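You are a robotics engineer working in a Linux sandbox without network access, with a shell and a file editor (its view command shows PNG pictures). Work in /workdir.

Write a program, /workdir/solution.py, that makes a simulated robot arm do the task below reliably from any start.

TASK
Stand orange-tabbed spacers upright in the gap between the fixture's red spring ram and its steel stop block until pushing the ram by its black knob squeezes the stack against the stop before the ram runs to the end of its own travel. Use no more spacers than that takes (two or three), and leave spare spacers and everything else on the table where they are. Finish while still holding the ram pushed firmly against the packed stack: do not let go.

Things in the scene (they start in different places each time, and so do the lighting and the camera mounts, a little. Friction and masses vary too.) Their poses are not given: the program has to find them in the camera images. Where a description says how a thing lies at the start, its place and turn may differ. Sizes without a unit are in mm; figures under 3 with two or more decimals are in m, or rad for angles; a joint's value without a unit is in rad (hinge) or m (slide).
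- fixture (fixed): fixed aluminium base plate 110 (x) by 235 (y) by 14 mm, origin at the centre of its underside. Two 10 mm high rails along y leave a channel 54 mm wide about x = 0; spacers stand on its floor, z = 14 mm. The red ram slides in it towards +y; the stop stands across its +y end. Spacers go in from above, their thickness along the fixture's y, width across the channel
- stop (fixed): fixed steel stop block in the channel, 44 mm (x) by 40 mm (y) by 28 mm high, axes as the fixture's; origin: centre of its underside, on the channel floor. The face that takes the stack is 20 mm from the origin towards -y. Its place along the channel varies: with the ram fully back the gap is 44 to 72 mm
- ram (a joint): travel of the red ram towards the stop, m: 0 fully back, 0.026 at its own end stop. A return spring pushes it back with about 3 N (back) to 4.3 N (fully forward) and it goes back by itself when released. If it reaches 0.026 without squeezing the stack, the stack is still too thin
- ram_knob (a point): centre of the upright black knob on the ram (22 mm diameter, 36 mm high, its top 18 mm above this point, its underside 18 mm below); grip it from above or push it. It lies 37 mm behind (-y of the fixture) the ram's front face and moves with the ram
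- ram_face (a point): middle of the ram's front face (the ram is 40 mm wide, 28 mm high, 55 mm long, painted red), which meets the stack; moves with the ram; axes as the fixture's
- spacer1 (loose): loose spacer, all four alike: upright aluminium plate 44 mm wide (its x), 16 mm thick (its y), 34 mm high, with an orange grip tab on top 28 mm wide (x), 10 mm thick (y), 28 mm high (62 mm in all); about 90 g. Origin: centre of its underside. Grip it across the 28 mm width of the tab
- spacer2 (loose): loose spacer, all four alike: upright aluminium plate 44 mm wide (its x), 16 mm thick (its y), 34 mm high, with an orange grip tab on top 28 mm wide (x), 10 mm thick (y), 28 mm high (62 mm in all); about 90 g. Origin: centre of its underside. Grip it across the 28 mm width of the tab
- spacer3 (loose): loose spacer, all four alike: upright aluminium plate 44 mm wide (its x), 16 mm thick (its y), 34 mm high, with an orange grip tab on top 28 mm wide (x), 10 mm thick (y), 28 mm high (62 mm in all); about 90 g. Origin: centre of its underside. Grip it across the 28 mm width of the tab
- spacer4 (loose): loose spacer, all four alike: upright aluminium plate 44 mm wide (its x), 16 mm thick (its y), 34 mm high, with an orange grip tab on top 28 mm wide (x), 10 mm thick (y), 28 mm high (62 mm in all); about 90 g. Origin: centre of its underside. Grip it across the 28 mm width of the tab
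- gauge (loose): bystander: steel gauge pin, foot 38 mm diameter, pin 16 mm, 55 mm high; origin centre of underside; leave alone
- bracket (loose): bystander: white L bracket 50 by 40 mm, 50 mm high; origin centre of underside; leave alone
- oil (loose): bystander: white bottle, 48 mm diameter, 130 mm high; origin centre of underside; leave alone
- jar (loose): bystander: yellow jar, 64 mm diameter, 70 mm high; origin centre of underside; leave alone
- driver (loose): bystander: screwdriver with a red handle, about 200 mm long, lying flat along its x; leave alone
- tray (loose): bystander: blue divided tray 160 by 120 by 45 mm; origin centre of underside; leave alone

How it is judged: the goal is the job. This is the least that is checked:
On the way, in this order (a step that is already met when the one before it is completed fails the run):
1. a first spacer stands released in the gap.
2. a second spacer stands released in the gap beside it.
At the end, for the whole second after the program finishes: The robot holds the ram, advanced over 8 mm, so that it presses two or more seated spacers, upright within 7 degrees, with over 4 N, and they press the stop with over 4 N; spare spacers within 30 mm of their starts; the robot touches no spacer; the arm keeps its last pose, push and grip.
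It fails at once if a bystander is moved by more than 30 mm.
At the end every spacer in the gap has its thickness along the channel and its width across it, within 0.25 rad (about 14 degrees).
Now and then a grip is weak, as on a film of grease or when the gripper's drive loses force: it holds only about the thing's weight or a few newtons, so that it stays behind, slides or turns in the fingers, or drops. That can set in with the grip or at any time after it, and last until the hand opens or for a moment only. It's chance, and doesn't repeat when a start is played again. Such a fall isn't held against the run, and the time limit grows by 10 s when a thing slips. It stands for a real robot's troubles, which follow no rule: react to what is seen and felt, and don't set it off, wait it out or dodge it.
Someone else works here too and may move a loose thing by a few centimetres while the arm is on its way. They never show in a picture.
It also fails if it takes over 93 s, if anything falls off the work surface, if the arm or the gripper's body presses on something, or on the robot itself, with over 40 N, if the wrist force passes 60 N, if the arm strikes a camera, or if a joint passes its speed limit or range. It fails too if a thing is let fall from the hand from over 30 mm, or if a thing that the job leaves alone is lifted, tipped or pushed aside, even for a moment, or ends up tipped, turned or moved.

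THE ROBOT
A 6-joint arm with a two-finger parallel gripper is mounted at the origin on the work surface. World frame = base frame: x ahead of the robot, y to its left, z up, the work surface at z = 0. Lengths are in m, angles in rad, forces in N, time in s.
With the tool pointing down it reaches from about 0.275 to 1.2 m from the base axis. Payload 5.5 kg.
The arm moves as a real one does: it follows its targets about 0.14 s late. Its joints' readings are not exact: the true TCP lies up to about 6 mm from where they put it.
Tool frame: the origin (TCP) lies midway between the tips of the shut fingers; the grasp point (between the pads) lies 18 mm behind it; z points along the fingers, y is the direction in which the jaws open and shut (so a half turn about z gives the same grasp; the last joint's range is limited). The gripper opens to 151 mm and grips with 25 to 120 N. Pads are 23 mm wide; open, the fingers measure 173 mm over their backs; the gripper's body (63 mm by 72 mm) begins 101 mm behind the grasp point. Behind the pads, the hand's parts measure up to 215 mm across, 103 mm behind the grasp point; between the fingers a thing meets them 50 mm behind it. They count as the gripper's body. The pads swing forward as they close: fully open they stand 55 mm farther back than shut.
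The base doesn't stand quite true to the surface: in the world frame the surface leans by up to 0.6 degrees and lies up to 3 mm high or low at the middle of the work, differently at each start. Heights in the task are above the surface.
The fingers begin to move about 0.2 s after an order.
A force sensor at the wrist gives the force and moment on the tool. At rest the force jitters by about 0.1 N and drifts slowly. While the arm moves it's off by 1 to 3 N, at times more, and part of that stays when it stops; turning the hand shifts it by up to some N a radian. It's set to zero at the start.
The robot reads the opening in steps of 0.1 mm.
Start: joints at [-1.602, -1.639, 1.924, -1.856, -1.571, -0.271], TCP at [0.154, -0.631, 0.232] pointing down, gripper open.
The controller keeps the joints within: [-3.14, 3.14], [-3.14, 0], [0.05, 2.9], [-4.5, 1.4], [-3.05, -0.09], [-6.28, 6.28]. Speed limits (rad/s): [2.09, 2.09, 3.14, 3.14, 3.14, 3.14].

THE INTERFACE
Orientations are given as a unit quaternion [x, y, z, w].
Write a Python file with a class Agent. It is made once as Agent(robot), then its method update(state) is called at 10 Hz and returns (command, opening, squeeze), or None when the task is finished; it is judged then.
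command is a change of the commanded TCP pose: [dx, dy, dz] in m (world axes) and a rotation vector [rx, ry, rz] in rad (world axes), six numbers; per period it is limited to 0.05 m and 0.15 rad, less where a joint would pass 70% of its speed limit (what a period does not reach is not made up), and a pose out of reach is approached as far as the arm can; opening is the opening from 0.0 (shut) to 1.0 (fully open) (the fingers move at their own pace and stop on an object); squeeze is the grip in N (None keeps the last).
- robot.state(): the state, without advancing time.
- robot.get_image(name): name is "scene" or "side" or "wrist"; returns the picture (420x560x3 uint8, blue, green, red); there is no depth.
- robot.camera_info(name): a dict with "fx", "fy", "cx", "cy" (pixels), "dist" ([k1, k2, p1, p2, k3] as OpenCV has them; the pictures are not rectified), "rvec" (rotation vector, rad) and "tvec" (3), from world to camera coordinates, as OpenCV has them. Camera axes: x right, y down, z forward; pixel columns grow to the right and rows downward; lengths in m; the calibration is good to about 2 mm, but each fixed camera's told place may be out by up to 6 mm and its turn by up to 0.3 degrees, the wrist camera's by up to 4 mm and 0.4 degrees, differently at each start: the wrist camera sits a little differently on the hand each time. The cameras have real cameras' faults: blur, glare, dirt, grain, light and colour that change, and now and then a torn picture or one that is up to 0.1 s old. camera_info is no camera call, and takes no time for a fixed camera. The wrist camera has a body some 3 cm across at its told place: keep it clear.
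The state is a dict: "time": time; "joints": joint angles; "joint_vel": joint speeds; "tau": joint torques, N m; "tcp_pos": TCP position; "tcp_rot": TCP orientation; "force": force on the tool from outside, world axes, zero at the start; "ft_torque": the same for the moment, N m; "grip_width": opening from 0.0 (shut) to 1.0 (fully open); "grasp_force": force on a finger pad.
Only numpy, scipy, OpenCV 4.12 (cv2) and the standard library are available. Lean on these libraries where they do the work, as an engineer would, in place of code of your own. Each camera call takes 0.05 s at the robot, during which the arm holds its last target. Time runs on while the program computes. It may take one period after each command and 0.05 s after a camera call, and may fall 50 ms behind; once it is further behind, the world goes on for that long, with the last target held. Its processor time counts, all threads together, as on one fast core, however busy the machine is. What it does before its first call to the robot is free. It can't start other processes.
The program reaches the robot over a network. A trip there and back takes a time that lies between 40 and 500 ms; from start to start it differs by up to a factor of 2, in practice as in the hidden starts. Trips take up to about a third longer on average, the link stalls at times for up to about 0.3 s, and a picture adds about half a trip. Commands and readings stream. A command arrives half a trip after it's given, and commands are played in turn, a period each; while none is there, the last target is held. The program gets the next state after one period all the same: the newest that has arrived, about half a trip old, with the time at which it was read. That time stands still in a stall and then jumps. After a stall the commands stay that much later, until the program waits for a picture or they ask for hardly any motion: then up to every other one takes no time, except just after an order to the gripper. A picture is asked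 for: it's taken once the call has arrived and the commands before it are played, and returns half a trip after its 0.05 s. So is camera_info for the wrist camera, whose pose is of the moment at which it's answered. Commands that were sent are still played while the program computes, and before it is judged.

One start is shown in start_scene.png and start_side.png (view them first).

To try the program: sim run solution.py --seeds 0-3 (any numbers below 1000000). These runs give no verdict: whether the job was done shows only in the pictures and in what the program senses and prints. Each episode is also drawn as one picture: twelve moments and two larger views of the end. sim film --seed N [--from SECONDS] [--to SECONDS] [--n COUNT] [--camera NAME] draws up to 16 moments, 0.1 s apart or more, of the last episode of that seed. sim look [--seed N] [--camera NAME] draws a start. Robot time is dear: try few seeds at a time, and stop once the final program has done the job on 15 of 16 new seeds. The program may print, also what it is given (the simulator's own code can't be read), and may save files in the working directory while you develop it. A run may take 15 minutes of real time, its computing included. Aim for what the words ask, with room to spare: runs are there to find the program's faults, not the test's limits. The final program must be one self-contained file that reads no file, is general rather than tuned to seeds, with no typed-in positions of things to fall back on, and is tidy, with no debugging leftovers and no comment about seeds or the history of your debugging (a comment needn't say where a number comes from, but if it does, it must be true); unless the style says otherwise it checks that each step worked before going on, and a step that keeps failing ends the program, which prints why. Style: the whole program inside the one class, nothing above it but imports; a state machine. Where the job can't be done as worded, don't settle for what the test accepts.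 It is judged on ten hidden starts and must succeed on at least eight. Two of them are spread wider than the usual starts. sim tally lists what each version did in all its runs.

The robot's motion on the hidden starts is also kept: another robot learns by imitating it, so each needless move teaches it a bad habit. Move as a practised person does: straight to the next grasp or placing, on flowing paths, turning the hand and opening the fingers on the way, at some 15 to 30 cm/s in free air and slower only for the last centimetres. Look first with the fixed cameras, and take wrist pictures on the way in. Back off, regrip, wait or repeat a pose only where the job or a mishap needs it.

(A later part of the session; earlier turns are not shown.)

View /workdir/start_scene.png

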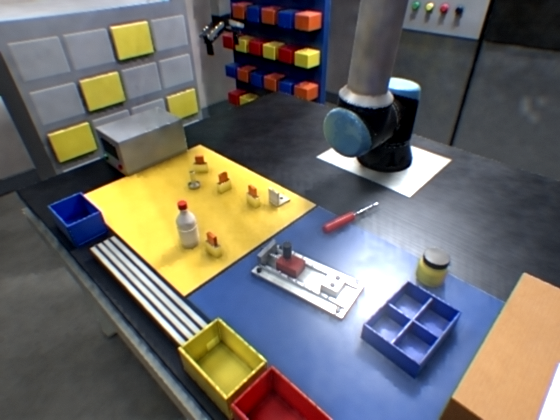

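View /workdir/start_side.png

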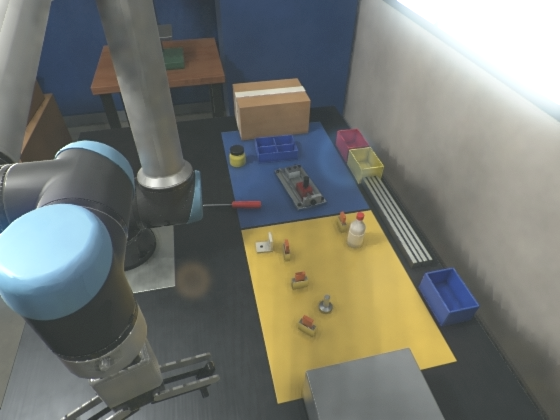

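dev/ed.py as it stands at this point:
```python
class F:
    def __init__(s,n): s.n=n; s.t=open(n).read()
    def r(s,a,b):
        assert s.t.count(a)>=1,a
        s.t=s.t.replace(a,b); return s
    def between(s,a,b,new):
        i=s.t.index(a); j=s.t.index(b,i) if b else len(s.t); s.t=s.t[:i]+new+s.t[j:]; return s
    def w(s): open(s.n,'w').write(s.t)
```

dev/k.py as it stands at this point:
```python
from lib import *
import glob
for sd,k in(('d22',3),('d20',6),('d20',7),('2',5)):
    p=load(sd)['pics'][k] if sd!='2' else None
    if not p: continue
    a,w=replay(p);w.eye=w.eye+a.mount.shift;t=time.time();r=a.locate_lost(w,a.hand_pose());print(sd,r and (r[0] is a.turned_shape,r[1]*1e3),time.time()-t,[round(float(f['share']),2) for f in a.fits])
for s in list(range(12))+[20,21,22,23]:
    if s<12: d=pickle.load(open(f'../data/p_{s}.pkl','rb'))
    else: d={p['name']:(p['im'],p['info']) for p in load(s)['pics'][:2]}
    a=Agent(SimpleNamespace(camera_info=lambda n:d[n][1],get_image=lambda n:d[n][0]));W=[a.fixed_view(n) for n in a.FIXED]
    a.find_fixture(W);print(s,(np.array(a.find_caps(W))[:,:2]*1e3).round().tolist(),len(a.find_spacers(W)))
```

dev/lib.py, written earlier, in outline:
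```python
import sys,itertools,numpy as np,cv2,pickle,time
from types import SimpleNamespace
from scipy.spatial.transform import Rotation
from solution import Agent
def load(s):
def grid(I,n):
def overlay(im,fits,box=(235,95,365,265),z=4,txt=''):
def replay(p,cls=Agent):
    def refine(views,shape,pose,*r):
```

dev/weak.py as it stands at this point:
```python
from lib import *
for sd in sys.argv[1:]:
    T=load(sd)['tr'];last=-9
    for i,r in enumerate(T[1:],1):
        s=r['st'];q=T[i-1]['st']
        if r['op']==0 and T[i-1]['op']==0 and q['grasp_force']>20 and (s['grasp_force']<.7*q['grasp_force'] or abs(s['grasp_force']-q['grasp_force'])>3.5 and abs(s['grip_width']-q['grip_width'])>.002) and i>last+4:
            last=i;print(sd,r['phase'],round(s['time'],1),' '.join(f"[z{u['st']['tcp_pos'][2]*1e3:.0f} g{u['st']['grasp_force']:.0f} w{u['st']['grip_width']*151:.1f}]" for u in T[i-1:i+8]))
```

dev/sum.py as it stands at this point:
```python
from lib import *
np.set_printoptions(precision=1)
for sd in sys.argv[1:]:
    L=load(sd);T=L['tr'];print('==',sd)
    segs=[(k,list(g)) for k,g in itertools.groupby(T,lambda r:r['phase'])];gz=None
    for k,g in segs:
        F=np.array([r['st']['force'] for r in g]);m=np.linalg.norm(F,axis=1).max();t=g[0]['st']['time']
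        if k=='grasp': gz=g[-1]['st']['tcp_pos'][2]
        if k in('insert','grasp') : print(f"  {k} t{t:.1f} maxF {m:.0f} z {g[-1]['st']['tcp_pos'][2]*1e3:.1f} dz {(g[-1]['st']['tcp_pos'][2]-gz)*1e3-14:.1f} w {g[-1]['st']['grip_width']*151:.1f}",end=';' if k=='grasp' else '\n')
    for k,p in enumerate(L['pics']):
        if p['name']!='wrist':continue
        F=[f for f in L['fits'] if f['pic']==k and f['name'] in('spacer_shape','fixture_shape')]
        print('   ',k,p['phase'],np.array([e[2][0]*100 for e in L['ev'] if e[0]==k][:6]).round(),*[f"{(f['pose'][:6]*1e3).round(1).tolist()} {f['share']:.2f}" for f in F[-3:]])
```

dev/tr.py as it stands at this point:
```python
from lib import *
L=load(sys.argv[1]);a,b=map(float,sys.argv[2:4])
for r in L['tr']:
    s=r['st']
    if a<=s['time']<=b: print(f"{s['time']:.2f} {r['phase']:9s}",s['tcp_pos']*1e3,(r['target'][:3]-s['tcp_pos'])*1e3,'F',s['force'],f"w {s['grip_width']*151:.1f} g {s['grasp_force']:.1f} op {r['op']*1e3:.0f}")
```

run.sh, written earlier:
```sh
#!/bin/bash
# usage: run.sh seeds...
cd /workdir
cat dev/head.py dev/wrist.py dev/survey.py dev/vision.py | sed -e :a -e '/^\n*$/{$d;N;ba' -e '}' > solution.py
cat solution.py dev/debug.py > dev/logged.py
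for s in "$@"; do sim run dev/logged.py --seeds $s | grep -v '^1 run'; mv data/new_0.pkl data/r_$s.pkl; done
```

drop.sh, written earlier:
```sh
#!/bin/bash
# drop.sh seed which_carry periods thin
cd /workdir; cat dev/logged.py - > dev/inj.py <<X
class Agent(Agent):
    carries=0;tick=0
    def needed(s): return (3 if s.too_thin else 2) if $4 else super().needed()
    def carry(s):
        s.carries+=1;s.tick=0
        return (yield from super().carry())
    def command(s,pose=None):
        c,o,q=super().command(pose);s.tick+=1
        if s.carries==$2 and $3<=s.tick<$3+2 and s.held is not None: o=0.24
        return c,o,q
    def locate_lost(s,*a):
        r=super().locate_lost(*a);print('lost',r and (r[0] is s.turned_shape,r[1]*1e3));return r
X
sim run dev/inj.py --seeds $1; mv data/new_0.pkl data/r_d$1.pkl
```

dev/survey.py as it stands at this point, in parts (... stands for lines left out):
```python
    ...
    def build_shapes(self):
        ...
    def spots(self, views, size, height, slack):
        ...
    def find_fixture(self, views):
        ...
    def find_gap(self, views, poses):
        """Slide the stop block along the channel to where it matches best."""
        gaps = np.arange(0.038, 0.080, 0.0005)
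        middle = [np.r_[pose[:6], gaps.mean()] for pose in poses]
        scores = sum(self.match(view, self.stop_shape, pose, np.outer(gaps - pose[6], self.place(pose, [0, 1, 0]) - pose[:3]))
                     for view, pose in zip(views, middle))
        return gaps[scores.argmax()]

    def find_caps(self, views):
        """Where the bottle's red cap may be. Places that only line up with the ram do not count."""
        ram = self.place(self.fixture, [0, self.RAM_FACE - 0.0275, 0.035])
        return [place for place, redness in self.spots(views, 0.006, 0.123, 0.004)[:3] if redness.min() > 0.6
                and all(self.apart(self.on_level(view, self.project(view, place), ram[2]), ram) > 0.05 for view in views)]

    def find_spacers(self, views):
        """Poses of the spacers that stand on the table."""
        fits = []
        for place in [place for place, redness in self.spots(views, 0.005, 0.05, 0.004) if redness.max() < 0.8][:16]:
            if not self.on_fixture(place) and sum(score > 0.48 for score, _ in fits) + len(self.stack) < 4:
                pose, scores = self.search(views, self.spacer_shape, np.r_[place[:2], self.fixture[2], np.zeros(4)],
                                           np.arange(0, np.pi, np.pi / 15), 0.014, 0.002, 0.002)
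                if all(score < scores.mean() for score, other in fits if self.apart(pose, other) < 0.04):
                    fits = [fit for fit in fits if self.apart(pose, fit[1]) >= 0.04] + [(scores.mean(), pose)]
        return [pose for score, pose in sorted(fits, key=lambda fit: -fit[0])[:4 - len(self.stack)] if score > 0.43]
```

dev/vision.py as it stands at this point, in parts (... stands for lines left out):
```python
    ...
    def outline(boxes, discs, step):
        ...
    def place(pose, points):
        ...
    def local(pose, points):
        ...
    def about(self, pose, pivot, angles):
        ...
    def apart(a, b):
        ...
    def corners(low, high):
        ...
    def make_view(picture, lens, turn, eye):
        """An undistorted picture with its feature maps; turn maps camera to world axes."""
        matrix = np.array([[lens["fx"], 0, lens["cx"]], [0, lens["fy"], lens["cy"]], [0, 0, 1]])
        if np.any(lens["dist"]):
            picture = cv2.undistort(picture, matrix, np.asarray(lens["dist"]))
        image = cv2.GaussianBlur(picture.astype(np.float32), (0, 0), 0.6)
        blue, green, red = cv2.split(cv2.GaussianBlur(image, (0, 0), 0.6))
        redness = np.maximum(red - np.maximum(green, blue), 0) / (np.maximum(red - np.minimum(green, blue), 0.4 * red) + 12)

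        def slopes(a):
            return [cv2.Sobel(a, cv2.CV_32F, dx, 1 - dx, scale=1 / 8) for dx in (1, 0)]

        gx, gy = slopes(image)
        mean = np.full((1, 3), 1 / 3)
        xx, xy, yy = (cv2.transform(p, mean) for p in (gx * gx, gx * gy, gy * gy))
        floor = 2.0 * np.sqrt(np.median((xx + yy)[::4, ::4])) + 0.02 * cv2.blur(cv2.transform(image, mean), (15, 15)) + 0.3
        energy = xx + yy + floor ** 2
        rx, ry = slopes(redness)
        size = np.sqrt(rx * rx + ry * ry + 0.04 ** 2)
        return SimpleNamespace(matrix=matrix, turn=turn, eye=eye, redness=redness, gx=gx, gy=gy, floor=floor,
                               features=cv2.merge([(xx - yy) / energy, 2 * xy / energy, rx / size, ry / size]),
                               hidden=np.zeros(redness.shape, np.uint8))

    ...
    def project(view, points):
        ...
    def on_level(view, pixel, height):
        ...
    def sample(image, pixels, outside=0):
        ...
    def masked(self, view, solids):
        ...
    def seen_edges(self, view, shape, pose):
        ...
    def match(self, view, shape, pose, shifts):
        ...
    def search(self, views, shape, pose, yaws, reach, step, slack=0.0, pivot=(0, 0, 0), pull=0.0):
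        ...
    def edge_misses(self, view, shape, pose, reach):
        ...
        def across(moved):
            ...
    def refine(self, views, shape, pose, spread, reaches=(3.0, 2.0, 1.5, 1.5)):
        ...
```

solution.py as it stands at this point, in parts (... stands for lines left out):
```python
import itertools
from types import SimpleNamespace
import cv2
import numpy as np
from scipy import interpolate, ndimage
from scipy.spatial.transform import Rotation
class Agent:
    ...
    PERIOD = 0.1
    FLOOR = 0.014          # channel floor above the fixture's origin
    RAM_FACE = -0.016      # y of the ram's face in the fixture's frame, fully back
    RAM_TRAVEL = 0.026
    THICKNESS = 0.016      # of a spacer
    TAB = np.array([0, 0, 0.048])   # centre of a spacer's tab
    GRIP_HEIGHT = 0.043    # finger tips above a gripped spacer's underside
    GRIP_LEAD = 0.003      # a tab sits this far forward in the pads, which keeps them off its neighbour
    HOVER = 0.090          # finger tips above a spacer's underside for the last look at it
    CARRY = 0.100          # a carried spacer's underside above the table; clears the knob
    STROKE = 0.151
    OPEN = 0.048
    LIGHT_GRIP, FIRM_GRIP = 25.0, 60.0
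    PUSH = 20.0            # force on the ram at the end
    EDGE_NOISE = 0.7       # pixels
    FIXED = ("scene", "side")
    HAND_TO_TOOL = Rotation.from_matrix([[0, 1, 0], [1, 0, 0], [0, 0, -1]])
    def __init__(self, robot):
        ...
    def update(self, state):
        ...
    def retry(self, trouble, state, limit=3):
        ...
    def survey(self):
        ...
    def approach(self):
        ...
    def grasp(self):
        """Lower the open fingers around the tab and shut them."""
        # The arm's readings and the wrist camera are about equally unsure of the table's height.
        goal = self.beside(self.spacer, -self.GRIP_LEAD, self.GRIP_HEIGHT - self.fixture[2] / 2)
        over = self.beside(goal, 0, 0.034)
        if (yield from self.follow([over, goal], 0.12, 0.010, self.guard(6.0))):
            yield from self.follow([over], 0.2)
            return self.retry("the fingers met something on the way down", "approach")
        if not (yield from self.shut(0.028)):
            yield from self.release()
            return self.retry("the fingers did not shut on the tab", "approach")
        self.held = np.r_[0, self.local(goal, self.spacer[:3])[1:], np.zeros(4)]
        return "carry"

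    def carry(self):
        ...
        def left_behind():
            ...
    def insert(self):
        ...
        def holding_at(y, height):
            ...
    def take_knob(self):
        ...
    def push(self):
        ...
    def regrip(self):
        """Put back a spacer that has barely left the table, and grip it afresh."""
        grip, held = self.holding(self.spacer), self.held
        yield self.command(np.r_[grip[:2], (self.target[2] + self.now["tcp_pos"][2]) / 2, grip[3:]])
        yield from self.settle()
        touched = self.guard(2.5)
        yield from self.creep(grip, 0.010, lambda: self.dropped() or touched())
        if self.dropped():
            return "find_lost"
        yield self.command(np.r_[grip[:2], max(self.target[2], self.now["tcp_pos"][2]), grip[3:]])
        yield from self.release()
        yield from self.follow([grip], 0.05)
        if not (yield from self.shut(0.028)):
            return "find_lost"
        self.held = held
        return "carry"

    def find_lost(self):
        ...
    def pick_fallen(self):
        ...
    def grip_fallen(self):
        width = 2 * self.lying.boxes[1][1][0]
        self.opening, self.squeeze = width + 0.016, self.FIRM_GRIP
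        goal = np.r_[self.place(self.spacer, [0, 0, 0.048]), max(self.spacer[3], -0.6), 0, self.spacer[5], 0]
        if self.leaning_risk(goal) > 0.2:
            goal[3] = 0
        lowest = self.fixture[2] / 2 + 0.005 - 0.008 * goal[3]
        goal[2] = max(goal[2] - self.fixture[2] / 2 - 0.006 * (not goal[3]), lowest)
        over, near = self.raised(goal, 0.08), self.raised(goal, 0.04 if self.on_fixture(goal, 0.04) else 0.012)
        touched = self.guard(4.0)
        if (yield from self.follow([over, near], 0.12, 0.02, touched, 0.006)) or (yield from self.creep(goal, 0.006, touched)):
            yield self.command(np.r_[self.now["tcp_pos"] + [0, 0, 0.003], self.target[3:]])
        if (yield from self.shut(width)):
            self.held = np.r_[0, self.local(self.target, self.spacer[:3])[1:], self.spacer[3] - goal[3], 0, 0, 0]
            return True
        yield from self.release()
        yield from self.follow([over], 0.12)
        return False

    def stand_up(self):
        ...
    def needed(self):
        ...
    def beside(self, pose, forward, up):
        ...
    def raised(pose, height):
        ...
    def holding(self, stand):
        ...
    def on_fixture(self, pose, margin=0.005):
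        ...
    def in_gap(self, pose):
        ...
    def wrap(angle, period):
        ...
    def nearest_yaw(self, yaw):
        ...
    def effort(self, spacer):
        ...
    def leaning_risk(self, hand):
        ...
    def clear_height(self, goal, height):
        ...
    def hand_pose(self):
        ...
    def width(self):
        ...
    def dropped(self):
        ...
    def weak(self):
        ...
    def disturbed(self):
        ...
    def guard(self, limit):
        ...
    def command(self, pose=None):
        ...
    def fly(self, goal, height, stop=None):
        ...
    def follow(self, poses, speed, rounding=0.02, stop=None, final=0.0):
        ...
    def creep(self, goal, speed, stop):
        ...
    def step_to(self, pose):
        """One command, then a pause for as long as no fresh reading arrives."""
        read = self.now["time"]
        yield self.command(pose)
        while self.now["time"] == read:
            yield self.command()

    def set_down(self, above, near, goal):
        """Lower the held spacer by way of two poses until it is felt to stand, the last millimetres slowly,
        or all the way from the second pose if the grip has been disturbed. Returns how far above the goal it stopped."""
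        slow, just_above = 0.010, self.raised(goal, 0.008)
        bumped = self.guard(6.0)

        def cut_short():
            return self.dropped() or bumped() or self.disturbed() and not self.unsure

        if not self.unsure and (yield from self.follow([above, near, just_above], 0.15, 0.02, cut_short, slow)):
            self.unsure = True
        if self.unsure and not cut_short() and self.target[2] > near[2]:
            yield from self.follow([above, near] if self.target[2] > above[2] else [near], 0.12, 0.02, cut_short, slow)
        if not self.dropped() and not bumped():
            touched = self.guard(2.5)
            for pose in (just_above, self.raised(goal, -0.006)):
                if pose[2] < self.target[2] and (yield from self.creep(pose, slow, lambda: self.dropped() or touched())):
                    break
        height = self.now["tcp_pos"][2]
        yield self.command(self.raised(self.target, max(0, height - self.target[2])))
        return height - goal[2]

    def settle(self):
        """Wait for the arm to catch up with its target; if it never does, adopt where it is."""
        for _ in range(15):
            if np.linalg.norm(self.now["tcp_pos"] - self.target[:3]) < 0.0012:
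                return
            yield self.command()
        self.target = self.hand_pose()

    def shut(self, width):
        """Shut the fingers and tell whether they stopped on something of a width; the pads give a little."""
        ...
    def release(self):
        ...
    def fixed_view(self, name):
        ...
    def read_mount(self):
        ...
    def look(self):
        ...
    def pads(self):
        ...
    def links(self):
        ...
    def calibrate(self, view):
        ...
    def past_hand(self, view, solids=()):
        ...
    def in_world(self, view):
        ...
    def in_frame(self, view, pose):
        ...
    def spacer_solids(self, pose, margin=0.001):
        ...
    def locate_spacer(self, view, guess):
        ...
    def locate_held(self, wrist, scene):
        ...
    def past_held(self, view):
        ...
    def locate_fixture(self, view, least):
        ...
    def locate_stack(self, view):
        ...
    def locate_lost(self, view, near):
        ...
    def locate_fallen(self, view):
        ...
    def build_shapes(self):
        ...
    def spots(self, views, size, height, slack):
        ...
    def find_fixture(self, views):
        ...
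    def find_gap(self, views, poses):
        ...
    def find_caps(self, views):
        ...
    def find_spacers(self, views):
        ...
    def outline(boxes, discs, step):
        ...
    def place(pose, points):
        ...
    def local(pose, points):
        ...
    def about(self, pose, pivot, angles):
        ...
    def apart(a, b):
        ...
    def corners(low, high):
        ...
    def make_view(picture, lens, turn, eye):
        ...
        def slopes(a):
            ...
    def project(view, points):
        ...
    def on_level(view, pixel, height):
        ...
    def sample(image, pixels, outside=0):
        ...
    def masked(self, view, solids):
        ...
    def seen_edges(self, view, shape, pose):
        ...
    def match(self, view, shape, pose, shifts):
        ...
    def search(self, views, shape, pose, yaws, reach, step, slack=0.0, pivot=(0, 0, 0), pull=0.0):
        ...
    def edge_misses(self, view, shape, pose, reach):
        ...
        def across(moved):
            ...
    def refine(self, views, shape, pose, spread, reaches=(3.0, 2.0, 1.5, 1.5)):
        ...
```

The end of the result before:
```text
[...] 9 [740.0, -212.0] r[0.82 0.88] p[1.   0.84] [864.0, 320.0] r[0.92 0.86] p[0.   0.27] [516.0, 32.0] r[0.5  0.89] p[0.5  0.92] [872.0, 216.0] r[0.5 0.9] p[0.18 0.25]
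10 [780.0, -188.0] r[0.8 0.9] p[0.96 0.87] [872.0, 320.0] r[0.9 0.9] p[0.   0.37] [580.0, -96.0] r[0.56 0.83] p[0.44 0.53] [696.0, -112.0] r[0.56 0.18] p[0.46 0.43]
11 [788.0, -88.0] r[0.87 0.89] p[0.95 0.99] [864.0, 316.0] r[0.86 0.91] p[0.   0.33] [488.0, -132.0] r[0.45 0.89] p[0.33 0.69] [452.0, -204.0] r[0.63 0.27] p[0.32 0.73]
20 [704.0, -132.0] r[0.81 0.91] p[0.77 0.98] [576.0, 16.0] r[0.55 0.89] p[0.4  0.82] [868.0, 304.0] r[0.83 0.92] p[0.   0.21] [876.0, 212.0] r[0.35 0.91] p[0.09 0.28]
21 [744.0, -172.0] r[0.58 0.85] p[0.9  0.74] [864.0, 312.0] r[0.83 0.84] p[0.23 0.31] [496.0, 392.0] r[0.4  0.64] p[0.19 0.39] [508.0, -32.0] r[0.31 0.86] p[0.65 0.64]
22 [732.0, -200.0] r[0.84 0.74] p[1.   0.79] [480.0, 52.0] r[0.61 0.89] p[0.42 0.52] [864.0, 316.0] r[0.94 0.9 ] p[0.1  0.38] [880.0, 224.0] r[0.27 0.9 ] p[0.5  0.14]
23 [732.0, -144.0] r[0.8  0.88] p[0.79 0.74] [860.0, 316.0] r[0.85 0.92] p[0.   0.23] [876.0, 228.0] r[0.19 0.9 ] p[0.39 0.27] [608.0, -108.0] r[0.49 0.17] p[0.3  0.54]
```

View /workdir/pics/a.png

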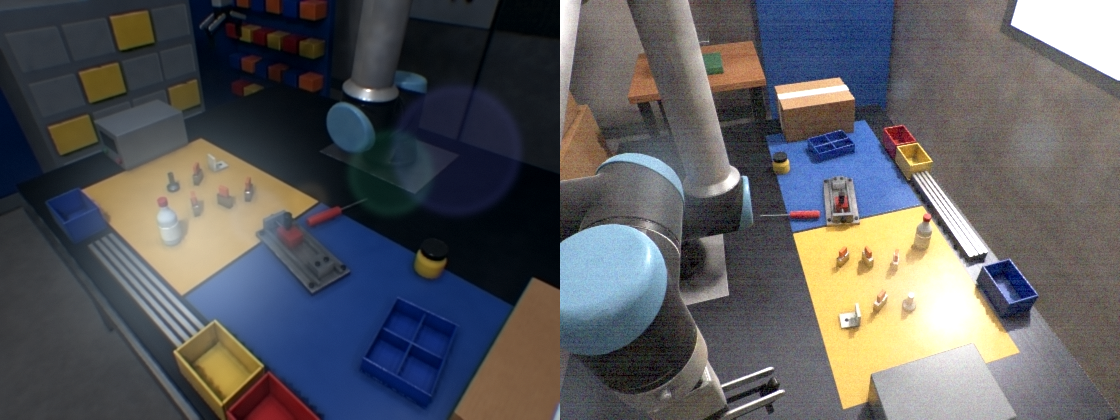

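```bash
cd /workdir/dev; python3 - <<'E'
from ed import F
F('survey.py').between('    def find_caps','    def find_spacers','''    def find_caps(self, views):
        """The bottle's cap, as a list of at most one place: the strongest red spot at its height over a white body."""
        for place, _ in self.spots(views, 0.006, 0.123, 0.004)[:4]:
            body = place - np.outer([0.04, 0.055, 0.07, 0.085], [0, 0, 1])
            colours = np.vstack([self.sample(view.image, self.project(view, body)[None])[0] for view in views])
            if np.mean(colours.min(1) / (colours.max(1) + 1)) > 0.66:
                return [place]
        return []

''').w()
F('vision.py').r("eye=eye, redness=redness, gx=gx, gy=gy, floor=floor,\n","eye=eye, image=image, redness=redness, gx=gx, gy=gy, floor=floor,\n").w()
E
./run.sh;  python3 k.py | tail -16 | tr '\n' ';'; ./drop.sh 22 1 12 0; ./drop.sh 20 2 11 0
```

```text
0 [[784.0, -24.0]] 4;1 [[800.0, -176.0]] 4;2 [[780.0, -100.0]] 4;3 [[732.0, -136.0]] 4;4 [[780.0, -180.0]] 4;5 [[724.0, -112.0]] 3;6 [[752.0, -116.0]] 4;7 [[716.0, -108.0]] 4;8 [[724.0, -92.0]] 4;9 [[740.0, -212.0]] 3;10 [[780.0, -188.0]] 4;11 [[788.0, -88.0]] 4;20 [[704.0, -132.0]] 4;21 [[744.0, -172.0]] 4;22 [[732.0, -200.0]] 4;23 [[732.0, -144.0]] 4;seed 22: ran (62.29 s, 1.81 s of it while the program computed)
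  peaks (forces smoothed over 0.04 s; joint_speed as a share of its limit): {'wrist_N': 41.91, 'joint_speed': 0.44}
  printed:
    8.8 s: the spacer slipped out of the fingers; next: find_lost.
    lost (True, array([  376.4,   -21.4,    21.6, -1570.8,     0. ,   966.3,     0. ]))
    Done: 2 spacers squeezed, ram at 17.7 mm, pushed with 21 N.
    END 60.9 gaps [48.7 48.6] n 2 F [  2.  -20.5   0.8]
seed 22 drawn, picture: /workdir/pics/film_38_22.png
1 run
seed 20: ran (64.69 s, 1.91 s of it while the program computed)
  peaks (forces smoothed over 0.04 s; joint_speed as a share of its limit): {'wrist_N': 26.23, 'joint_speed': 0.38}; upsets: ['spacer1 was moved 26 mm at 3.4 s']
  printed:
    17.2 s: the spacer slipped out of the fingers; next: find_lost.
    lost (False, array([  733.9,   176.4,     3.7, -1570.8,     0. ,  2589.7,     0. ]))
    Done: 2 spacers squeezed, ram at 19.7 mm, pushed with 21 N.
    END 63.3 gaps [51.2 50.9] n 2 F [ -1.3 -22.2   0.4]
seed 20 drawn, picture: /workdir/pics/film_39_20.png
1 run
```

```bash
cd /workdir/dev; cat > tl.py <<'E'
from lib import *
for sd in sys.argv[1:]:
    T=load(sd)['tr']
    print(sd,' '.join(f"{k}@{g[0]['st']['time']:.1f}(F{max(np.linalg.norm(r['st']['force']) for r in g):.0f})" for k,g in((k,list(g)) for k,g in itertools.groupby(T,lambda r:r['phase']))))
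E
python3 tl.py d22 d20 21; cd ..; sim film --seed 22 --from 10 --to 42 --n 16 --camera side
```

View /workdir/pics/film_39_20.png

```text
d22 approach@0.0(F2) grasp@5.4(F3) carry@7.1(F4) find_lost@8.8(F4) pick_fallen@10.1(F15) stand_up@16.4(F26) pick_fallen@23.9(F7) stand_up@29.6(F42) approach@38.0(F1) grasp@40.3(F15) carry@41.9(F4) insert@44.7(F33) approach@48.0(F3) grasp@50.5(F3) carry@51.9(F5) insert@54.4(F21) take_knob@57.2(F9) push@58.8(F21) end@60.9(F21)
d20 approach@0.0(F2) grasp@5.2(F14) carry@6.9(F3) insert@9.3(F26) approach@11.9(F3) grasp@14.0(F3) carry@15.6(F3) find_lost@17.2(F2) pick_fallen@18.3(F7) stand_up@26.1(F25) pick_fallen@33.5(F5) stand_up@39.2(F24) approach@47.7(F2) grasp@51.7(F21) carry@53.4(F3) insert@55.4(F27) take_knob@58.1(F8) push@61.2(F22) end@63.3(F22)
21 approach@0.0(F2) grasp@5.0(F20) carry@6.6(F3) insert@9.1(F19) approach@11.8(F2) grasp@14.1(F24) carry@15.6(F4) insert@17.9(F27) approach@20.6(F2) grasp@23.2(F20) carry@24.8(F3) insert@27.4(F24) take_knob@30.0(F12) push@31.6(F24) end@33.8(F23)
picture: /workdir/pics/part_2_22.png
```

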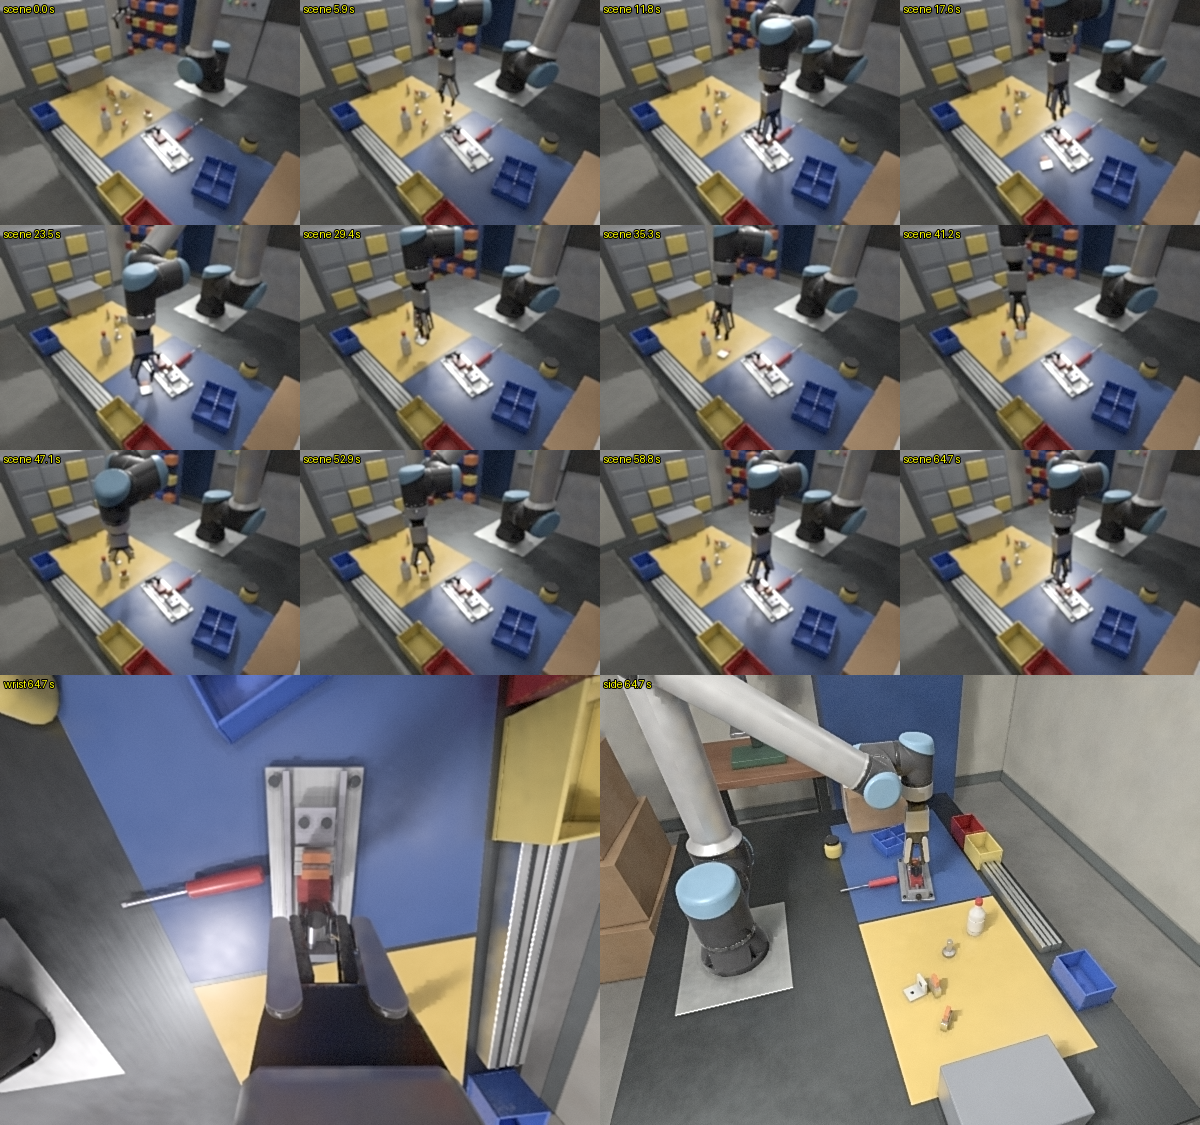

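```bash
cd /workdir/dev; python3 - <<'E'
from ed import F
f=F('head.py')
f.r("slow, just_above = 0.010, self.raised(goal, 0.008)","slow, just_above = 0.010 if self.squeeze == self.LIGHT_GRIP else 0.006, self.raised(goal, 0.008)")
f.r("((0.04, 0.12), (0.12, 0.18), (-0.03, 0.18))","((0.04, 0.15), (0.14, 0.18), (-0.03, 0.18))")
f.r("if np.hypot(*tab[:2]) > 0.30:","if np.hypot(*tab[:2]) > 0.30 and all(self.apart(tab, bottle) > 0.09 for bottle in self.tall):")
f.r("self.loose = self.find_spacers(views)\n","self.loose = self.find_spacers(views) or self.find_spacers(views[:1]) or self.find_spacers(views[1:])\n")
f.r("< 0.5 * self.squeeze","< 0.8 * self.squeeze").r("> 0.12 * self.squeeze","> 3.0")
f.r('''        for _ in range(2):
            if self.locate_stack((yield from self.look())):
                return "push"
''','''        if any(self.locate_stack(self.wrist_view()) for _ in range(2)):
            return "push"
''')
f.r('''        if slipped or at_end and slack < self.RAM_TRAVEL - 0.0025:
''','''        if slipped or at_end and (self.disturbed() or len(self.stack) > 2 or slack < self.RAM_TRAVEL - 0.0025):
''')
f.r('''            if np.linalg.norm(self.now["tcp_pos"] - self.target[:3]) < 0.0012:''','''            if np.linalg.norm((self.hand_pose() - self.target) * self.SCALE) < 0.0012:''')
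f.r('''        scale = np.array([1, 1, 1, 0.22, 0.22, 0.22, 1])
''','').r("* scale","* self.SCALE").r("/ scale","/ self.SCALE")
f.r('''    FIXED =''','''    SCALE = np.array([1, 1, 1, 0.22, 0.22, 0.22, 1])   # metres of path that a radian of turn counts for
    FIXED =''')
f.w()
f=F('wrist.py').r('''        """A wrist view in the hand's frame, taken once the arm has come to rest."""
        yield from self.settle()
''','''        """A wrist view, taken once the arm has come to rest."""
        yield from self.settle()
        return self.wrist_view()

    def wrist_view(self):
        """The wrist camera's view in the hand's frame."""
''').w()
F('survey.py').r("if score > 0.43]","if score > least]").r('''        fits = []
        for place in [place for place, redness in self.spots(views, 0.005''','''        fits, least = [], 0.43 if len(views) > 1 else 0.5
        for place in [place for place, redness in self.spots(views, 0.005''').w()
E
./run.sh; ./drop.sh 20 1 28 0; ./drop.sh 22 2 29 0; python3 weak.py d20 d22; python3 tl.py d20 d22
```

```text
seed 20: ran (61.12 s, 3.42 s of it while the program computed)
  peaks (forces smoothed over 0.04 s; joint_speed as a share of its limit): {'wrist_N': 39.77, 'joint_speed': 0.43}; upsets: ['spacer1 was moved 26 mm at 3.2 s']
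  printed:
    10.4 s: the spacer slipped out of the fingers; next: find_lost.
    lost (True, array([  592.3,   172.4,    31.5, -1570.8,     0. ,  4687.3,     0. ]))
    Done: 2 spacers squeezed, ram at 19.7 mm, pushed with 21 N.
    END 59.8 gaps [51.2 51.2 51.1] n 2 F [ -2.2 -22.2   1.1]
seed 20 drawn, picture: /workdir/pics/film_40_20.png
1 run
seed 22: ran (31.63 s, 2.88 s of it while the program computed)
  peaks (forces smoothed over 0.04 s; joint_speed as a share of its limit): {'wrist_N': 23.63, 'joint_speed': 0.34}
  printed:
    20.3 s: the spacer slipped out of the fingers; next: find_lost.
    lost None
    lost (False, array([495.5, 201.1,   6.1,   0. ,   0. , -27. ,   0. ]))
    Done: 2 spacers squeezed, ram at 17.7 mm, pushed with 24 N.
    END 30.2 gaps [49.5 49.2] n 2 F [  1.  -23.8   0.3]
seed 22 drawn, picture: /workdir/pics/film_41_22.png
1 run
d20 insert 10.0 [z139 g26 w26.5] [z135 g0 w31.6] [z128 g0 w36.2] [z121 g0 w31.2] [z117 g0 w15.3] [z113 g0 w0.6] [z112 g0 w0.0] [z116 g0 w0.0] [z119 g0 w5.1]
d22 insert 19.9 [z120 g25 w26.6] [z106 g0 w34.2] [z92 g0 w36.2] [z83 g0 w28.6] [z80 g0 w12.6] [z79 g0 w0.2] [z79 g0 w0.0] [z80 g0 w-0.0] [z83 g0 w7.6]
d20 approach@0.0(F3) grasp@5.0(F20) carry@6.7(F3) insert@9.1(F2) find_lost@10.4(F2) pick_fallen@11.5(F8) stand_up@25.7(F39) approach@36.2(F2) grasp@38.7(F5) carry@40.2(F3) insert@42.7(F19) approach@45.4(F2) grasp@47.5(F5) carry@48.9(F3) insert@51.0(F29) take_knob@56.1(F8) push@57.7(F23) end@59.8(F22)
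d22 approach@0.0(F2) grasp@5.4(F3) carry@7.1(F4) insert@9.9(F3) approach@12.7(F2) grasp@15.1(F14) carry@16.4(F4) insert@18.9(F1) find_lost@20.3(F2) take_knob@23.2(F10) push@28.1(F24) end@30.2(F24)
```

```bash
cd /workdir/dev; python3 weak.py d20; python3 sum.py d20 | tail -6; python3 tr.py d20 50 52.5 | cut -c1-120;  python3 - <<'E'
from ed import F
f=F('head.py')
f.r('''self.guard(6.0))):
            yield from self.follow([over], 0.2)''','''self.guard(6.0))):
            yield self.halt()
            yield from self.follow([over], 0.2)''')
f.r("            yield self.command(np.r_[self.now[\"tcp_pos\"] + [0, 0, 0.003], self.target[3:]])\n","            yield self.halt(0.003)\n")
f.r("        yield self.command(np.r_[grip[:2], max(self.target[2], self.now[\"tcp_pos\"][2]), grip[3:]])\n","        yield self.halt()\n")
f.between('    def set_down','    def settle','''    def set_down(self, above, near, goal):
        """Lower the held spacer by way of two poses until it is felt to stand: the last millimetres slowly,
        or everything below the second pose if the grip has been disturbed. Returns how far above the goal it stopped."""
        slow = 0.010 if self.squeeze == self.LIGHT_GRIP else 0.006
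        just_above, bumped = self.raised(goal, 0.008), self.guard(6.0)

        def stopped():
            return self.dropped() or bumped()

        if not self.unsure:
            self.unsure = yield from self.follow([above, near, just_above], 0.15, 0.02, lambda: stopped() or self.disturbed(), slow)
            if self.unsure:
                yield self.halt()
        way = [pose for pose in (above, near) if pose[2] < self.target[2] + 1e-3]
        if not stopped() and not (yield from self.follow(way, 0.12, 0.02, stopped, slow)):
            touched = self.guard(2.5)
            for pose in (just_above, self.raised(goal, -0.006)):
                if pose[2] < self.target[2] - 1e-3 and (yield from self.creep(pose, slow, lambda: stopped() or touched())):
                    break
        yield self.halt()
        return self.target[2] - goal[2]

    def halt(self, lift=0.0):
        """The command that gives up whatever descent the arm has not yet made."""
        return self.command(self.raised(self.target, max(0, self.now["tcp_pos"][2] - self.target[2]) + lift))

''')
f.w()
E
./run.sh; sed -n 1,340p ../solution.py
```

```text
d20 insert 10.0 [z139 g26 w26.5] [z135 g0 w31.6] [z128 g0 w36.2] [z121 g0 w31.2] [z117 g0 w15.3] [z113 g0 w0.6] [z112 g0 w0.0] [z116 g0 w0.0] [z119 g0 w5.1]
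    6 pick_fallen [28. 76.]
    7 approach [67.] [511.5, -48.7, -4.1, 0.0, 0.0, 965.5] 0.82
    8 carry [] [601.4, 152.1, -4.2, 3.3, -0.3, -219.1] 0.85 [0.0, 3.6, -42.3, 0.7, 0.0, 0.0] 0.70
    10 approach [64.] [647.6, -69.1, -4.2, 0.0, 0.0, 409.6] 0.70
    11 carry [] [601.4, 152.4, -4.1, 4.4, 0.3, -219.2] 0.87 [0.0, 5.1, -39.8, 3.2, 0.0, 0.0] 0.72 [-0.5, 25.4, 14.0, 0.0, 0.0, 6.7] 0.70
    13 take_knob [70.] [-0.1, 3.0, 14.0, 0.0, 0.0, 8.8] 0.87
50.08 carry     [627.9   8.2 140.6] [-17.5  64.5   0.2] F [ 1.  -0.8 -1.6] w 26.6 g 25.7 op 0
50.19 carry     [621.2  33.2 140.7] [-15.3  56.2   0.1] F [-0.4 -1.4 -0.7] w 26.6 g 25.7 op 0
50.28 carry     [615.8  53.1 140.7] [-13.5  49.9   0.1] F [ 0.4 -0.4 -1.1] w 26.6 g 25.7 op 0
50.38 carry     [610.5  72.5 140.7] [-11.1  41.1   0.1] F [-0.1 -0.4 -1. ] w 26.6 g 25.7 op 0
50.48 carry     [606.1  88.9 140.7] [-8.7 32.2  0.1] F [-0.4 -1.1 -1.3] w 26.6 g 25.7 op 0
50.58 carry     [602.4 102.4 140.7] [-6.2 23.3  0.1] F [ 0.3 -1.2 -1.1] w 26.6 g 25.7 op 0
50.68 carry     [599.6 112.9 140.7] [-3.8 14.4  0.1] F [ 0.4 -0.6 -1. ] w 26.6 g 25.7 op 0
50.78 carry     [597.6 120.3 140.7] [-1.8  6.9  0.1] F [-0.1 -0.6 -0.7] w 26.6 g 25.7 op 0
50.88 carry     [596.4 124.7 140.7] [-0.6  2.5  0.1] F [-0.1 -0.8 -0.9] w 26.6 g 25.7 op 0
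50.99 insert    [595.9 126.7 140.7] [ 0.2  1.7 -0.6] F [-0.3 -1.1 -1.1] w 26.6 g 25.7 op 0
51.34 insert    [595.7 127.3 140.7] [ 1.1  4.7 -2.6] F [-0.  -1.6 -0.8] w 26.6 g 25.7 op 0
51.44 insert    [595.9 127.8 140.4] [ 2.4 10.5 -6.3] F [ 0.1 -1.9 -0.6] w 26.6 g 25.7 op 0
51.53 insert    [596.3 129.5 139.5] [  3.6  16.  -13.3] F [-0.1 -1.8 -0.9] w 26.6 g 25.7 op 0
51.64 insert    [597.4 134.  136.7] [  3.4  15.7 -21. ] F [ 0.1 -2.  -0.2] w 26.6 g 25.7 op 0
51.74 insert    [598.8 140.1 131.5] [  2.1  10.4 -27. ] F [-0.1 -1.1 -0.3] w 26.6 g 25.7 op 0
51.84 insert    [600.1 145.8 123.3] [  0.9   4.8 -28.5] F [ 0.2 -0.3 -0.8] w 26.6 g 25.7 op 0
51.93 insert    [600.7 148.8 114. ] [  0.3   1.8 -25.5] F [ 0.1 -0.9 -1.2] w 26.6 g 25.7 op 0
52.03 insert    [600.9 150.1 103.5] [  0.1   0.5 -17.7] F [-0.1 -0.9 -1.5] w 26.6 g 25.7 op 0
52.13 insert    [600.8 150.5  94.7] [ 0.2  0.1 -9.9] F [ 0.1 -1.2 -1.2] w 26.6 g 25.7 op 0
52.23 insert    [600.7 150.6  89. ] [ 0.3  0.  -5.2] F [-0.  -1.6 -1.2] w 26.6 g 25.7 op 0
52.34 insert    [600.8 150.6  86. ] [ 0.2  0.  -3.2] F [-0.1 -1.4 -1.1] w 26.6 g 25.7 op 0
52.43 insert    [600.8 150.6  84.7] [ 0.1  0.  -2.9] F [ 0.1 -1.3 -1. ] w 26.6 g 25.7 op 0
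import itertools
from types import SimpleNamespace

import cv2
import numpy as np
from scipy import interpolate, ndimage
from scipy.spatial.transform import Rotation


class Agent:
    """Packs spacers between a fixture's ram and stop, then holds the ram against the stack.

    survey -> (approach -> grasp -> carry -> insert) for each spacer -> take_knob -> push.
    After a slip: regrip, or find_lost -> pick_fallen -> stand_up, and on with approach.

    A pose is [x, y, z, tilt about own x, tilt about own y, yaw, slide]. The hand's frame has x along
    the jaws, y towards the wrist camera and z up, so it lines up with a spacer's and the fixture's.
    """

    PERIOD = 0.1
    FLOOR = 0.014          # channel floor above the fixture's origin
    RAM_FACE = -0.016      # y of the ram's face in the fixture's frame, fully back
    RAM_TRAVEL = 0.026
    THICKNESS = 0.016      # of a spacer
    TAB = np.array([0, 0, 0.048])   # centre of a spacer's tab
    GRIP_HEIGHT = 0.043    # finger tips above a gripped spacer's underside
    GRIP_LEAD = 0.003      # a tab sits this far forward in the pads, which keeps them off its neighbour
    HOVER = 0.090          # finger tips above a spacer's underside for the last look at it
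    CARRY = 0.100          # a carried spacer's underside above the table; clears the knob
    STROKE = 0.151
    OPEN = 0.048
    LIGHT_GRIP, FIRM_GRIP = 25.0, 60.0
    PUSH = 20.0            # force on the ram at the end
    EDGE_NOISE = 0.7       # pixels
    SCALE = np.array([1, 1, 1, 0.22, 0.22, 0.22, 1])   # metres of path that a radian of turn counts for
    FIXED = ("scene", "side")
    HAND_TO_TOOL = Rotation.from_matrix([[0, 1, 0], [1, 0, 0], [0, 0, -1]])

    def __init__(self, robot):
        self.robot = robot
        self.build_shapes()
        self.states = {state.__name__: state for state in (
            self.survey, self.approach, self.grasp, self.carry, self.insert, self.take_knob, self.push,
            self.regrip, self.find_lost, self.pick_fallen, self.stand_up)}
        self.steps = self.survey()
        self.troubles = {}
        self.now = None           # latest robot state
        self.target = None        # commanded pose of the hand
        self.opening, self.squeeze = self.STROKE, self.LIGHT_GRIP
        self.gripped = 0.0        # width at which the fingers last stopped
        self.grip_force = 0.0     # and the force with which they did
        self.rest = None          # force reading before the knob is gripped
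        self.mount = None         # the wrist camera in the hand's frame
        self.pad_fits = []        # where it sees the pads
        self.seen_from = {}       # where each fixed camera puts the fixture
        self.fixture = None
        self.gaps = []            # the wrist camera's measurements of the gap
        self.too_thin = False     # two spacers have proved not to be enough
        self.tall = []            # places of things taller than the usual carrying height
        self.loose = []           # spacers on the table
        self.stack = []           # spacers in the gap, in the fixture's frame, from the stop backwards
        self.spacer = None        # the one being fetched
        self.home = None          # where it stood on the table
        self.held = None          # its pose in the hand's frame
        self.unsure = False       # the grip has been disturbed, so that pose is less certain
        self.lying = None         # its shape, turned so that it has tipped about x, once it has fallen

    def update(self, state):
        """Each state is a generator that yields commands and returns the next state's name, or None."""
        self.now = state
        while self.steps is not None:
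            try:
                return next(self.steps)
            except StopIteration as end:
                self.steps = self.states[end.value]() if end.value else None
        return None

    def retry(self, trouble, state, limit=3):
        """The state in which to go on, or None once the same trouble has come up too often."""
        self.troubles[trouble] = self.troubles.get(trouble, 0) + 1
        if self.troubles[trouble] > limit:
            print(f"Giving up: {trouble}.")
            return None
        print(f"{self.now['time']:.1f} s: {trouble}; next: {state}.")
        return state

    # ------------------------------------------------------------------ the job

    def survey(self):
        """Find the fixture, the spacers and the tall bottle with the fixed cameras."""
        if self.target is None:
            self.target = self.hand_pose()
            self.read_mount()
        views = [self.fixed_view(name) for name in self.FIXED]
        if self.fixture is None and not self.find_fixture(views):
            yield self.command()
            return self.retry("the fixture is not in sight", "survey")
        self.tall = self.tall or self.find_caps(views)
        self.loose = self.find_spacers(views) or self.find_spacers(views[:1]) or self.find_spacers(views[1:])
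        if not self.loose:
            yield self.command()
            return self.retry("no standing spacer is in sight", "survey")
        return "approach"

    def approach(self):
        """Go above the handiest spacer and measure it with the wrist camera."""
        if self.spacer is None:
            if not self.loose:
                return "survey"
            self.spacer = self.loose.pop(int(np.argmin([self.effort(spacer) for spacer in self.loose])))
            self.spacer[2] = self.fixture[2]
        self.spacer[5] = self.nearest_yaw(self.spacer[5])
        self.opening, self.squeeze = self.OPEN, self.LIGHT_GRIP
        hover = self.beside(self.spacer, -0.008, self.HOVER)
        yield from self.fly(hover, hover[2] + 0.02)
        for _ in range(2):
            seen = self.locate_spacer((yield from self.look()), self.spacer)
            if seen is not None:
                break
        else:
            self.spacer = None
            return self.retry("a spacer is not where it was seen", "survey", 4)
        far = self.apart(seen, self.spacer) > 0.05 or abs(seen[5] - self.spacer[5]) > 0.6
        self.loose = [other for other in self.loose if self.apart(other, seen) > 0.03]
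        self.spacer = seen
        if not self.on_fixture(seen):
            self.home = seen.copy()
        return self.retry("the spacer has moved", "approach", 4) if far else "grasp"

    def grasp(self):
        """Lower the open fingers around the tab and shut them."""
        # The arm's readings and the wrist camera are about equally unsure of the table's height.
        goal = self.beside(self.spacer, -self.GRIP_LEAD, self.GRIP_HEIGHT - self.fixture[2] / 2)
        over = self.beside(goal, 0, 0.034)
        if (yield from self.follow([over, goal], 0.12, 0.010, self.guard(6.0))):
            yield self.halt()
            yield from self.follow([over], 0.2)
            return self.retry("the fingers met something on the way down", "approach")
        if not (yield from self.shut(0.028)):
            yield from self.release()
            return self.retry("the fingers did not shut on the tab", "approach")
        self.held = np.r_[0, self.local(goal, self.spacer[:3])[1:], np.zeros(4)]
        return "carry"

    def carry(self):
        """Bring the spacer over the ram, and measure it, the fixture and the stack in one picture."""
        start, table = self.target.copy(), self.fixture[2]
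        goal = self.beside(self.fixture, -0.025, self.CARRY - self.held[2])

        def left_behind():
            return self.weak() and self.now["tcp_pos"][2] < start[2] + 0.012 < goal[2] - 0.03

        if (yield from self.fly(goal, goal[2], lambda: self.dropped() or left_behind())):
            if self.dropped():
                return self.retry("the spacer slipped out of the fingers", "find_lost", 4)
            return self.retry("the grip is weak", "regrip", 6)
        for least in (0.65, 0.55, 0.4):
            view = yield from self.look()
            if self.dropped():
                return self.retry("the spacer slipped out of the fingers", "find_lost", 4)
            if self.locate_fixture(view, least):
                break
        else:
            print("Giving up: the wrist camera cannot make out the fixture.")
            return None
        # The spacer was placed on its line of sight at the table height believed until now.
        sight = view.eye - self.held[:3] - self.TAB
        self.held[1:3] += (self.fixture[2] - table) * sight[1:] / sight[2]
        expected = self.held.copy()
        seen = self.locate_held(view, self.fixed_view("scene"))
        self.unsure |= not seen or self.disturbed() or np.any(np.abs(self.held - expected)[2:4] > (0.005, 0.1))
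        self.locate_stack(view)
        if abs(self.held[3]) > 0.55 or self.disturbed() and not seen:
            return self.retry("the spacer has turned in the fingers", "stand_up")
        return "insert"

    def insert(self):
        """Lower the spacer into the free part of the gap, closing up to the stack, and let go on the floor."""
        front = self.stack[-1][1] - self.THICKNESS / 2 if self.stack else self.RAM_FACE + self.fixture[6]
        room = front - self.RAM_FACE - self.THICKNESS
        last = len(self.stack) + 1 >= self.needed()
        entry = front - self.THICKNESS / 2 - min(room / 2, 0.006)
        slot = entry if last else front - self.THICKNESS / 2 - 0.002

        def holding_at(y, height):
            return self.holding(self.beside(self.fixture, y, self.FLOOR + height))

        above = holding_at(entry, self.CARRY - self.FLOOR - 0.008)
        height = yield from self.set_down(above, holding_at(entry, 0.036), holding_at(slot, 0))
        if self.dropped():
            return self.retry("the spacer slipped out of the fingers", "find_lost", 4)
        if height > 0.008:
            yield from self.follow([np.r_[self.target[:2], above[2:]]], 0.15)
            self.unsure = True
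            if self.troubles.get("the spacer met something above the channel floor") == 1:
                return self.retry("the spacer met something above the channel floor", "stand_up")
            return self.retry("the spacer met something above the channel floor", "carry")
        yield from self.release()
        self.stack.append(np.array([0, slot, self.FLOOR, 0, 0, 0, 0]))
        self.spacer = None
        return "take_knob" if last else "approach"

    def take_knob(self):
        """Slide the open fingers back to the knob, grip it, and check the stack from there."""
        goal = self.beside(self.fixture, self.RAM_FACE - 0.037, 0.060 - self.fixture[2] / 2)
        self.opening, self.squeeze = self.OPEN, self.FIRM_GRIP
        if self.target[2] > goal[2] + 0.02:
            yield from self.fly(self.beside(goal, 0, 0.04), goal[2] + 0.05)
        yield from self.follow([goal], 0.15)
        yield from self.settle()
        self.rest = self.now["force"].copy()
        if not (yield from self.shut(0.022)) or self.weak():
            yield from self.release()
            return self.retry("the fingers have no firm grip on the knob", "take_knob")
        if any(self.locate_stack(self.wrist_view()) for _ in range(2)):
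            return "push"
        yield from self.release()
        self.spacer = self.beside(self.fixture, *self.stack.pop()[1:3])
        return self.retry("the last spacer is not standing in the gap", "find_lost", 2)

    def push(self):
        """Advance the ram until it presses firmly, giving way to sideways and upward forces.
        How far it went tells whether it met the stack or its own end stop."""
        start = self.hand_pose()
        slack = min(self.fixture[6] - len(self.stack) * self.THICKNESS, self.RAM_TRAVEL)
        step, firm, travel = 0.0, 0, 0.0
        for _ in range(80):
            force = Rotation.from_euler("z", -start[5]).apply(self.now["force"] - self.rest)
            travel = self.local(start, self.now["tcp_pos"])[1]
            firm = firm + 1 if -force[1] > 0.8 * self.PUSH else 0
            if firm == 5 or self.weak() or self.dropped() or travel > slack + 0.004:
                break
            if -force[1] < 0.4 * self.PUSH:
                step = min(step + 0.0015, max(0.4 * (slack - self.local(start, self.target[:3])[1]), 0.0005), 0.004)
            else:
                step = 2e-5 * (self.PUSH + force[1])
            give = 2e-5 * (force - force.clip(-1.5, 1.5))
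            yield from self.step_to(np.r_[self.place(self.target, [give[0], step, give[2]]), self.target[3:]])
        slipped = firm < 5 or self.weak() or travel > self.RAM_TRAVEL + 0.0015
        at_end = travel > self.RAM_TRAVEL + 0.0002
        if not slipped and not at_end and travel > slack - 0.003:
            print(f"Done: {len(self.stack)} spacers squeezed, ram at {travel * 1e3:.1f} mm, pushed with {-force[1]:.0f} N.")
            return None
        if slipped or at_end and (self.disturbed() or len(self.stack) > 2 or slack < self.RAM_TRAVEL - 0.0025):
            yield from self.release()
            return self.retry("the knob slipped in the fingers", "take_knob")
        yield from self.follow([start], 0.06)
        yield from self.release()
        if not at_end:
            return self.retry("the ram stopped short of a packed stack", "take_knob", 2)
        self.too_thin = True
        for count, spacer in enumerate(reversed(self.stack)):
            spacer[1] = self.RAM_FACE + self.RAM_TRAVEL + (count + 0.5) * self.THICKNESS
        return self.retry("the ram ran to its end, so the stack is too thin", "approach", 1)

    # ------------------------------------------------------------------ after a slip

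    def regrip(self):
        """Put back a spacer that has barely left the table, and grip it afresh."""
        grip, held = self.holding(self.spacer), self.held
        yield self.command(np.r_[grip[:2], (self.target[2] + self.now["tcp_pos"][2]) / 2, grip[3:]])
        yield from self.settle()
        touched = self.guard(2.5)
        yield from self.creep(grip, 0.010, lambda: self.dropped() or touched())
        if self.dropped():
            return "find_lost"
        yield self.halt()
        yield from self.release()
        yield from self.follow([grip], 0.05)
        if not (yield from self.shut(0.028)):
            return "find_lost"
        self.held = held
        return "carry"

    def find_lost(self):
        """Look around where the spacer was lost, and choose what to do by how it lies."""
        lost = self.hand_pose() if self.held is not None else self.spacer
        self.opening, self.held = self.OPEN, None
        found = None
        for back, height in ((0.04, 0.15), (0.14, 0.18), (-0.03, 0.18)):
            spot = np.r_[lost[:2], self.fixture[2], 0, 0, self.target[5], 0]
            yield from self.fly(self.beside(spot, -back, height), height)
            found = self.locate_lost((yield from self.look()), lost)
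            if found:
                break
        if not found:
            self.spacer = None
            return self.retry("the lost spacer is not in sight", "survey", 2)
        self.lying, self.spacer = found
        if self.spacer[3]:
            return "pick_fallen"
        self.spacer[5] = self.fixture[5] + self.wrap(self.spacer[5] - self.fixture[5], np.pi)
        seat = np.r_[self.local(self.fixture, self.spacer[:3]), 0, 0, self.spacer[5] - self.fixture[5], 0]
        wanted = self.needed() - len(self.stack) - 1
        room = seat[1] - self.RAM_FACE - (wanted + 0.5) * self.THICKNESS
        if self.in_gap(self.spacer) and abs(seat[0]) < 0.006 and abs(seat[5]) < 0.2 and (room > 0.007 or not wanted):
            self.stack.append(seat)
            self.spacer = None
            return "approach" if wanted else "take_knob"
        return "approach"

    def pick_fallen(self):
        """Grip the tab of a spacer that lies or leans, with the hand tilted part of the way if there is room."""
        self.spacer[5] = self.fixture[5] + self.wrap(self.spacer[5] - self.fixture[5], 2 * np.pi)
        tab = np.r_[self.place(self.spacer, self.TAB), 0, 0, self.spacer[5], 0]
        gripped = False
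        if np.hypot(*tab[:2]) > 0.30 and all(self.apart(tab, bottle) > 0.09 for bottle in self.tall):
            yield from self.fly(self.beside(tab, -0.03, max(0.05, 0.10 - tab[2])), 0.12)
            if self.locate_fallen((yield from self.look())):
                gripped = yield from self.grip_fallen()
        if gripped:
            return "stand_up"
        if self.in_gap(self.spacer) or "the fallen spacer was missed" not in self.troubles:
            return self.retry("the fallen spacer was missed", "find_lost")
        self.spacer = None
        return self.retry("the fallen spacer has to stay where it lies", "approach", 2)

    def grip_fallen(self):
        width = 2 * self.lying.boxes[1][1][0]
        self.opening, self.squeeze = width + 0.016, self.FIRM_GRIP
        goal = np.r_[self.place(self.spacer, [0, 0, 0.048]), max(self.spacer[3], -0.6), 0, self.spacer[5], 0]
        if self.leaning_risk(goal) > 0.2:
            goal[3] = 0
        lowest = self.fixture[2] / 2 + 0.005 - 0.008 * goal[3]
        goal[2] = max(goal[2] - self.fixture[2] / 2 - 0.006 * (not goal[3]), lowest)
        over, near = self.raised(goal, 0.08), self.raised(goal, 0.04 if self.on_fixture(goal, 0.04) else 0.012)
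        touched = self.guard(4.0)
        if (yield from self.follow([over, near], 0.12, 0.02, touched, 0.006)) or (yield from self.creep(goal, 0.006, touched)):
            yield self.halt(0.003)
        if (yield from self.shut(width)):
            self.held = np.r_[0, self.local(self.target, self.spacer[:3])[1:], self.spacer[3] - goal[3], 0, 0, 0]
            return True
        yield from self.release()
        yield from self.follow([over], 0.12)
        return False

    def stand_up(self):
        """Stand the held spacer where it came from, with the hand leaning over clear table.
        If that takes more tilt than the hand has, lay it there turned so that it can be gripped at a tilt."""
        lay = abs(self.held[3]) > 1.15
```

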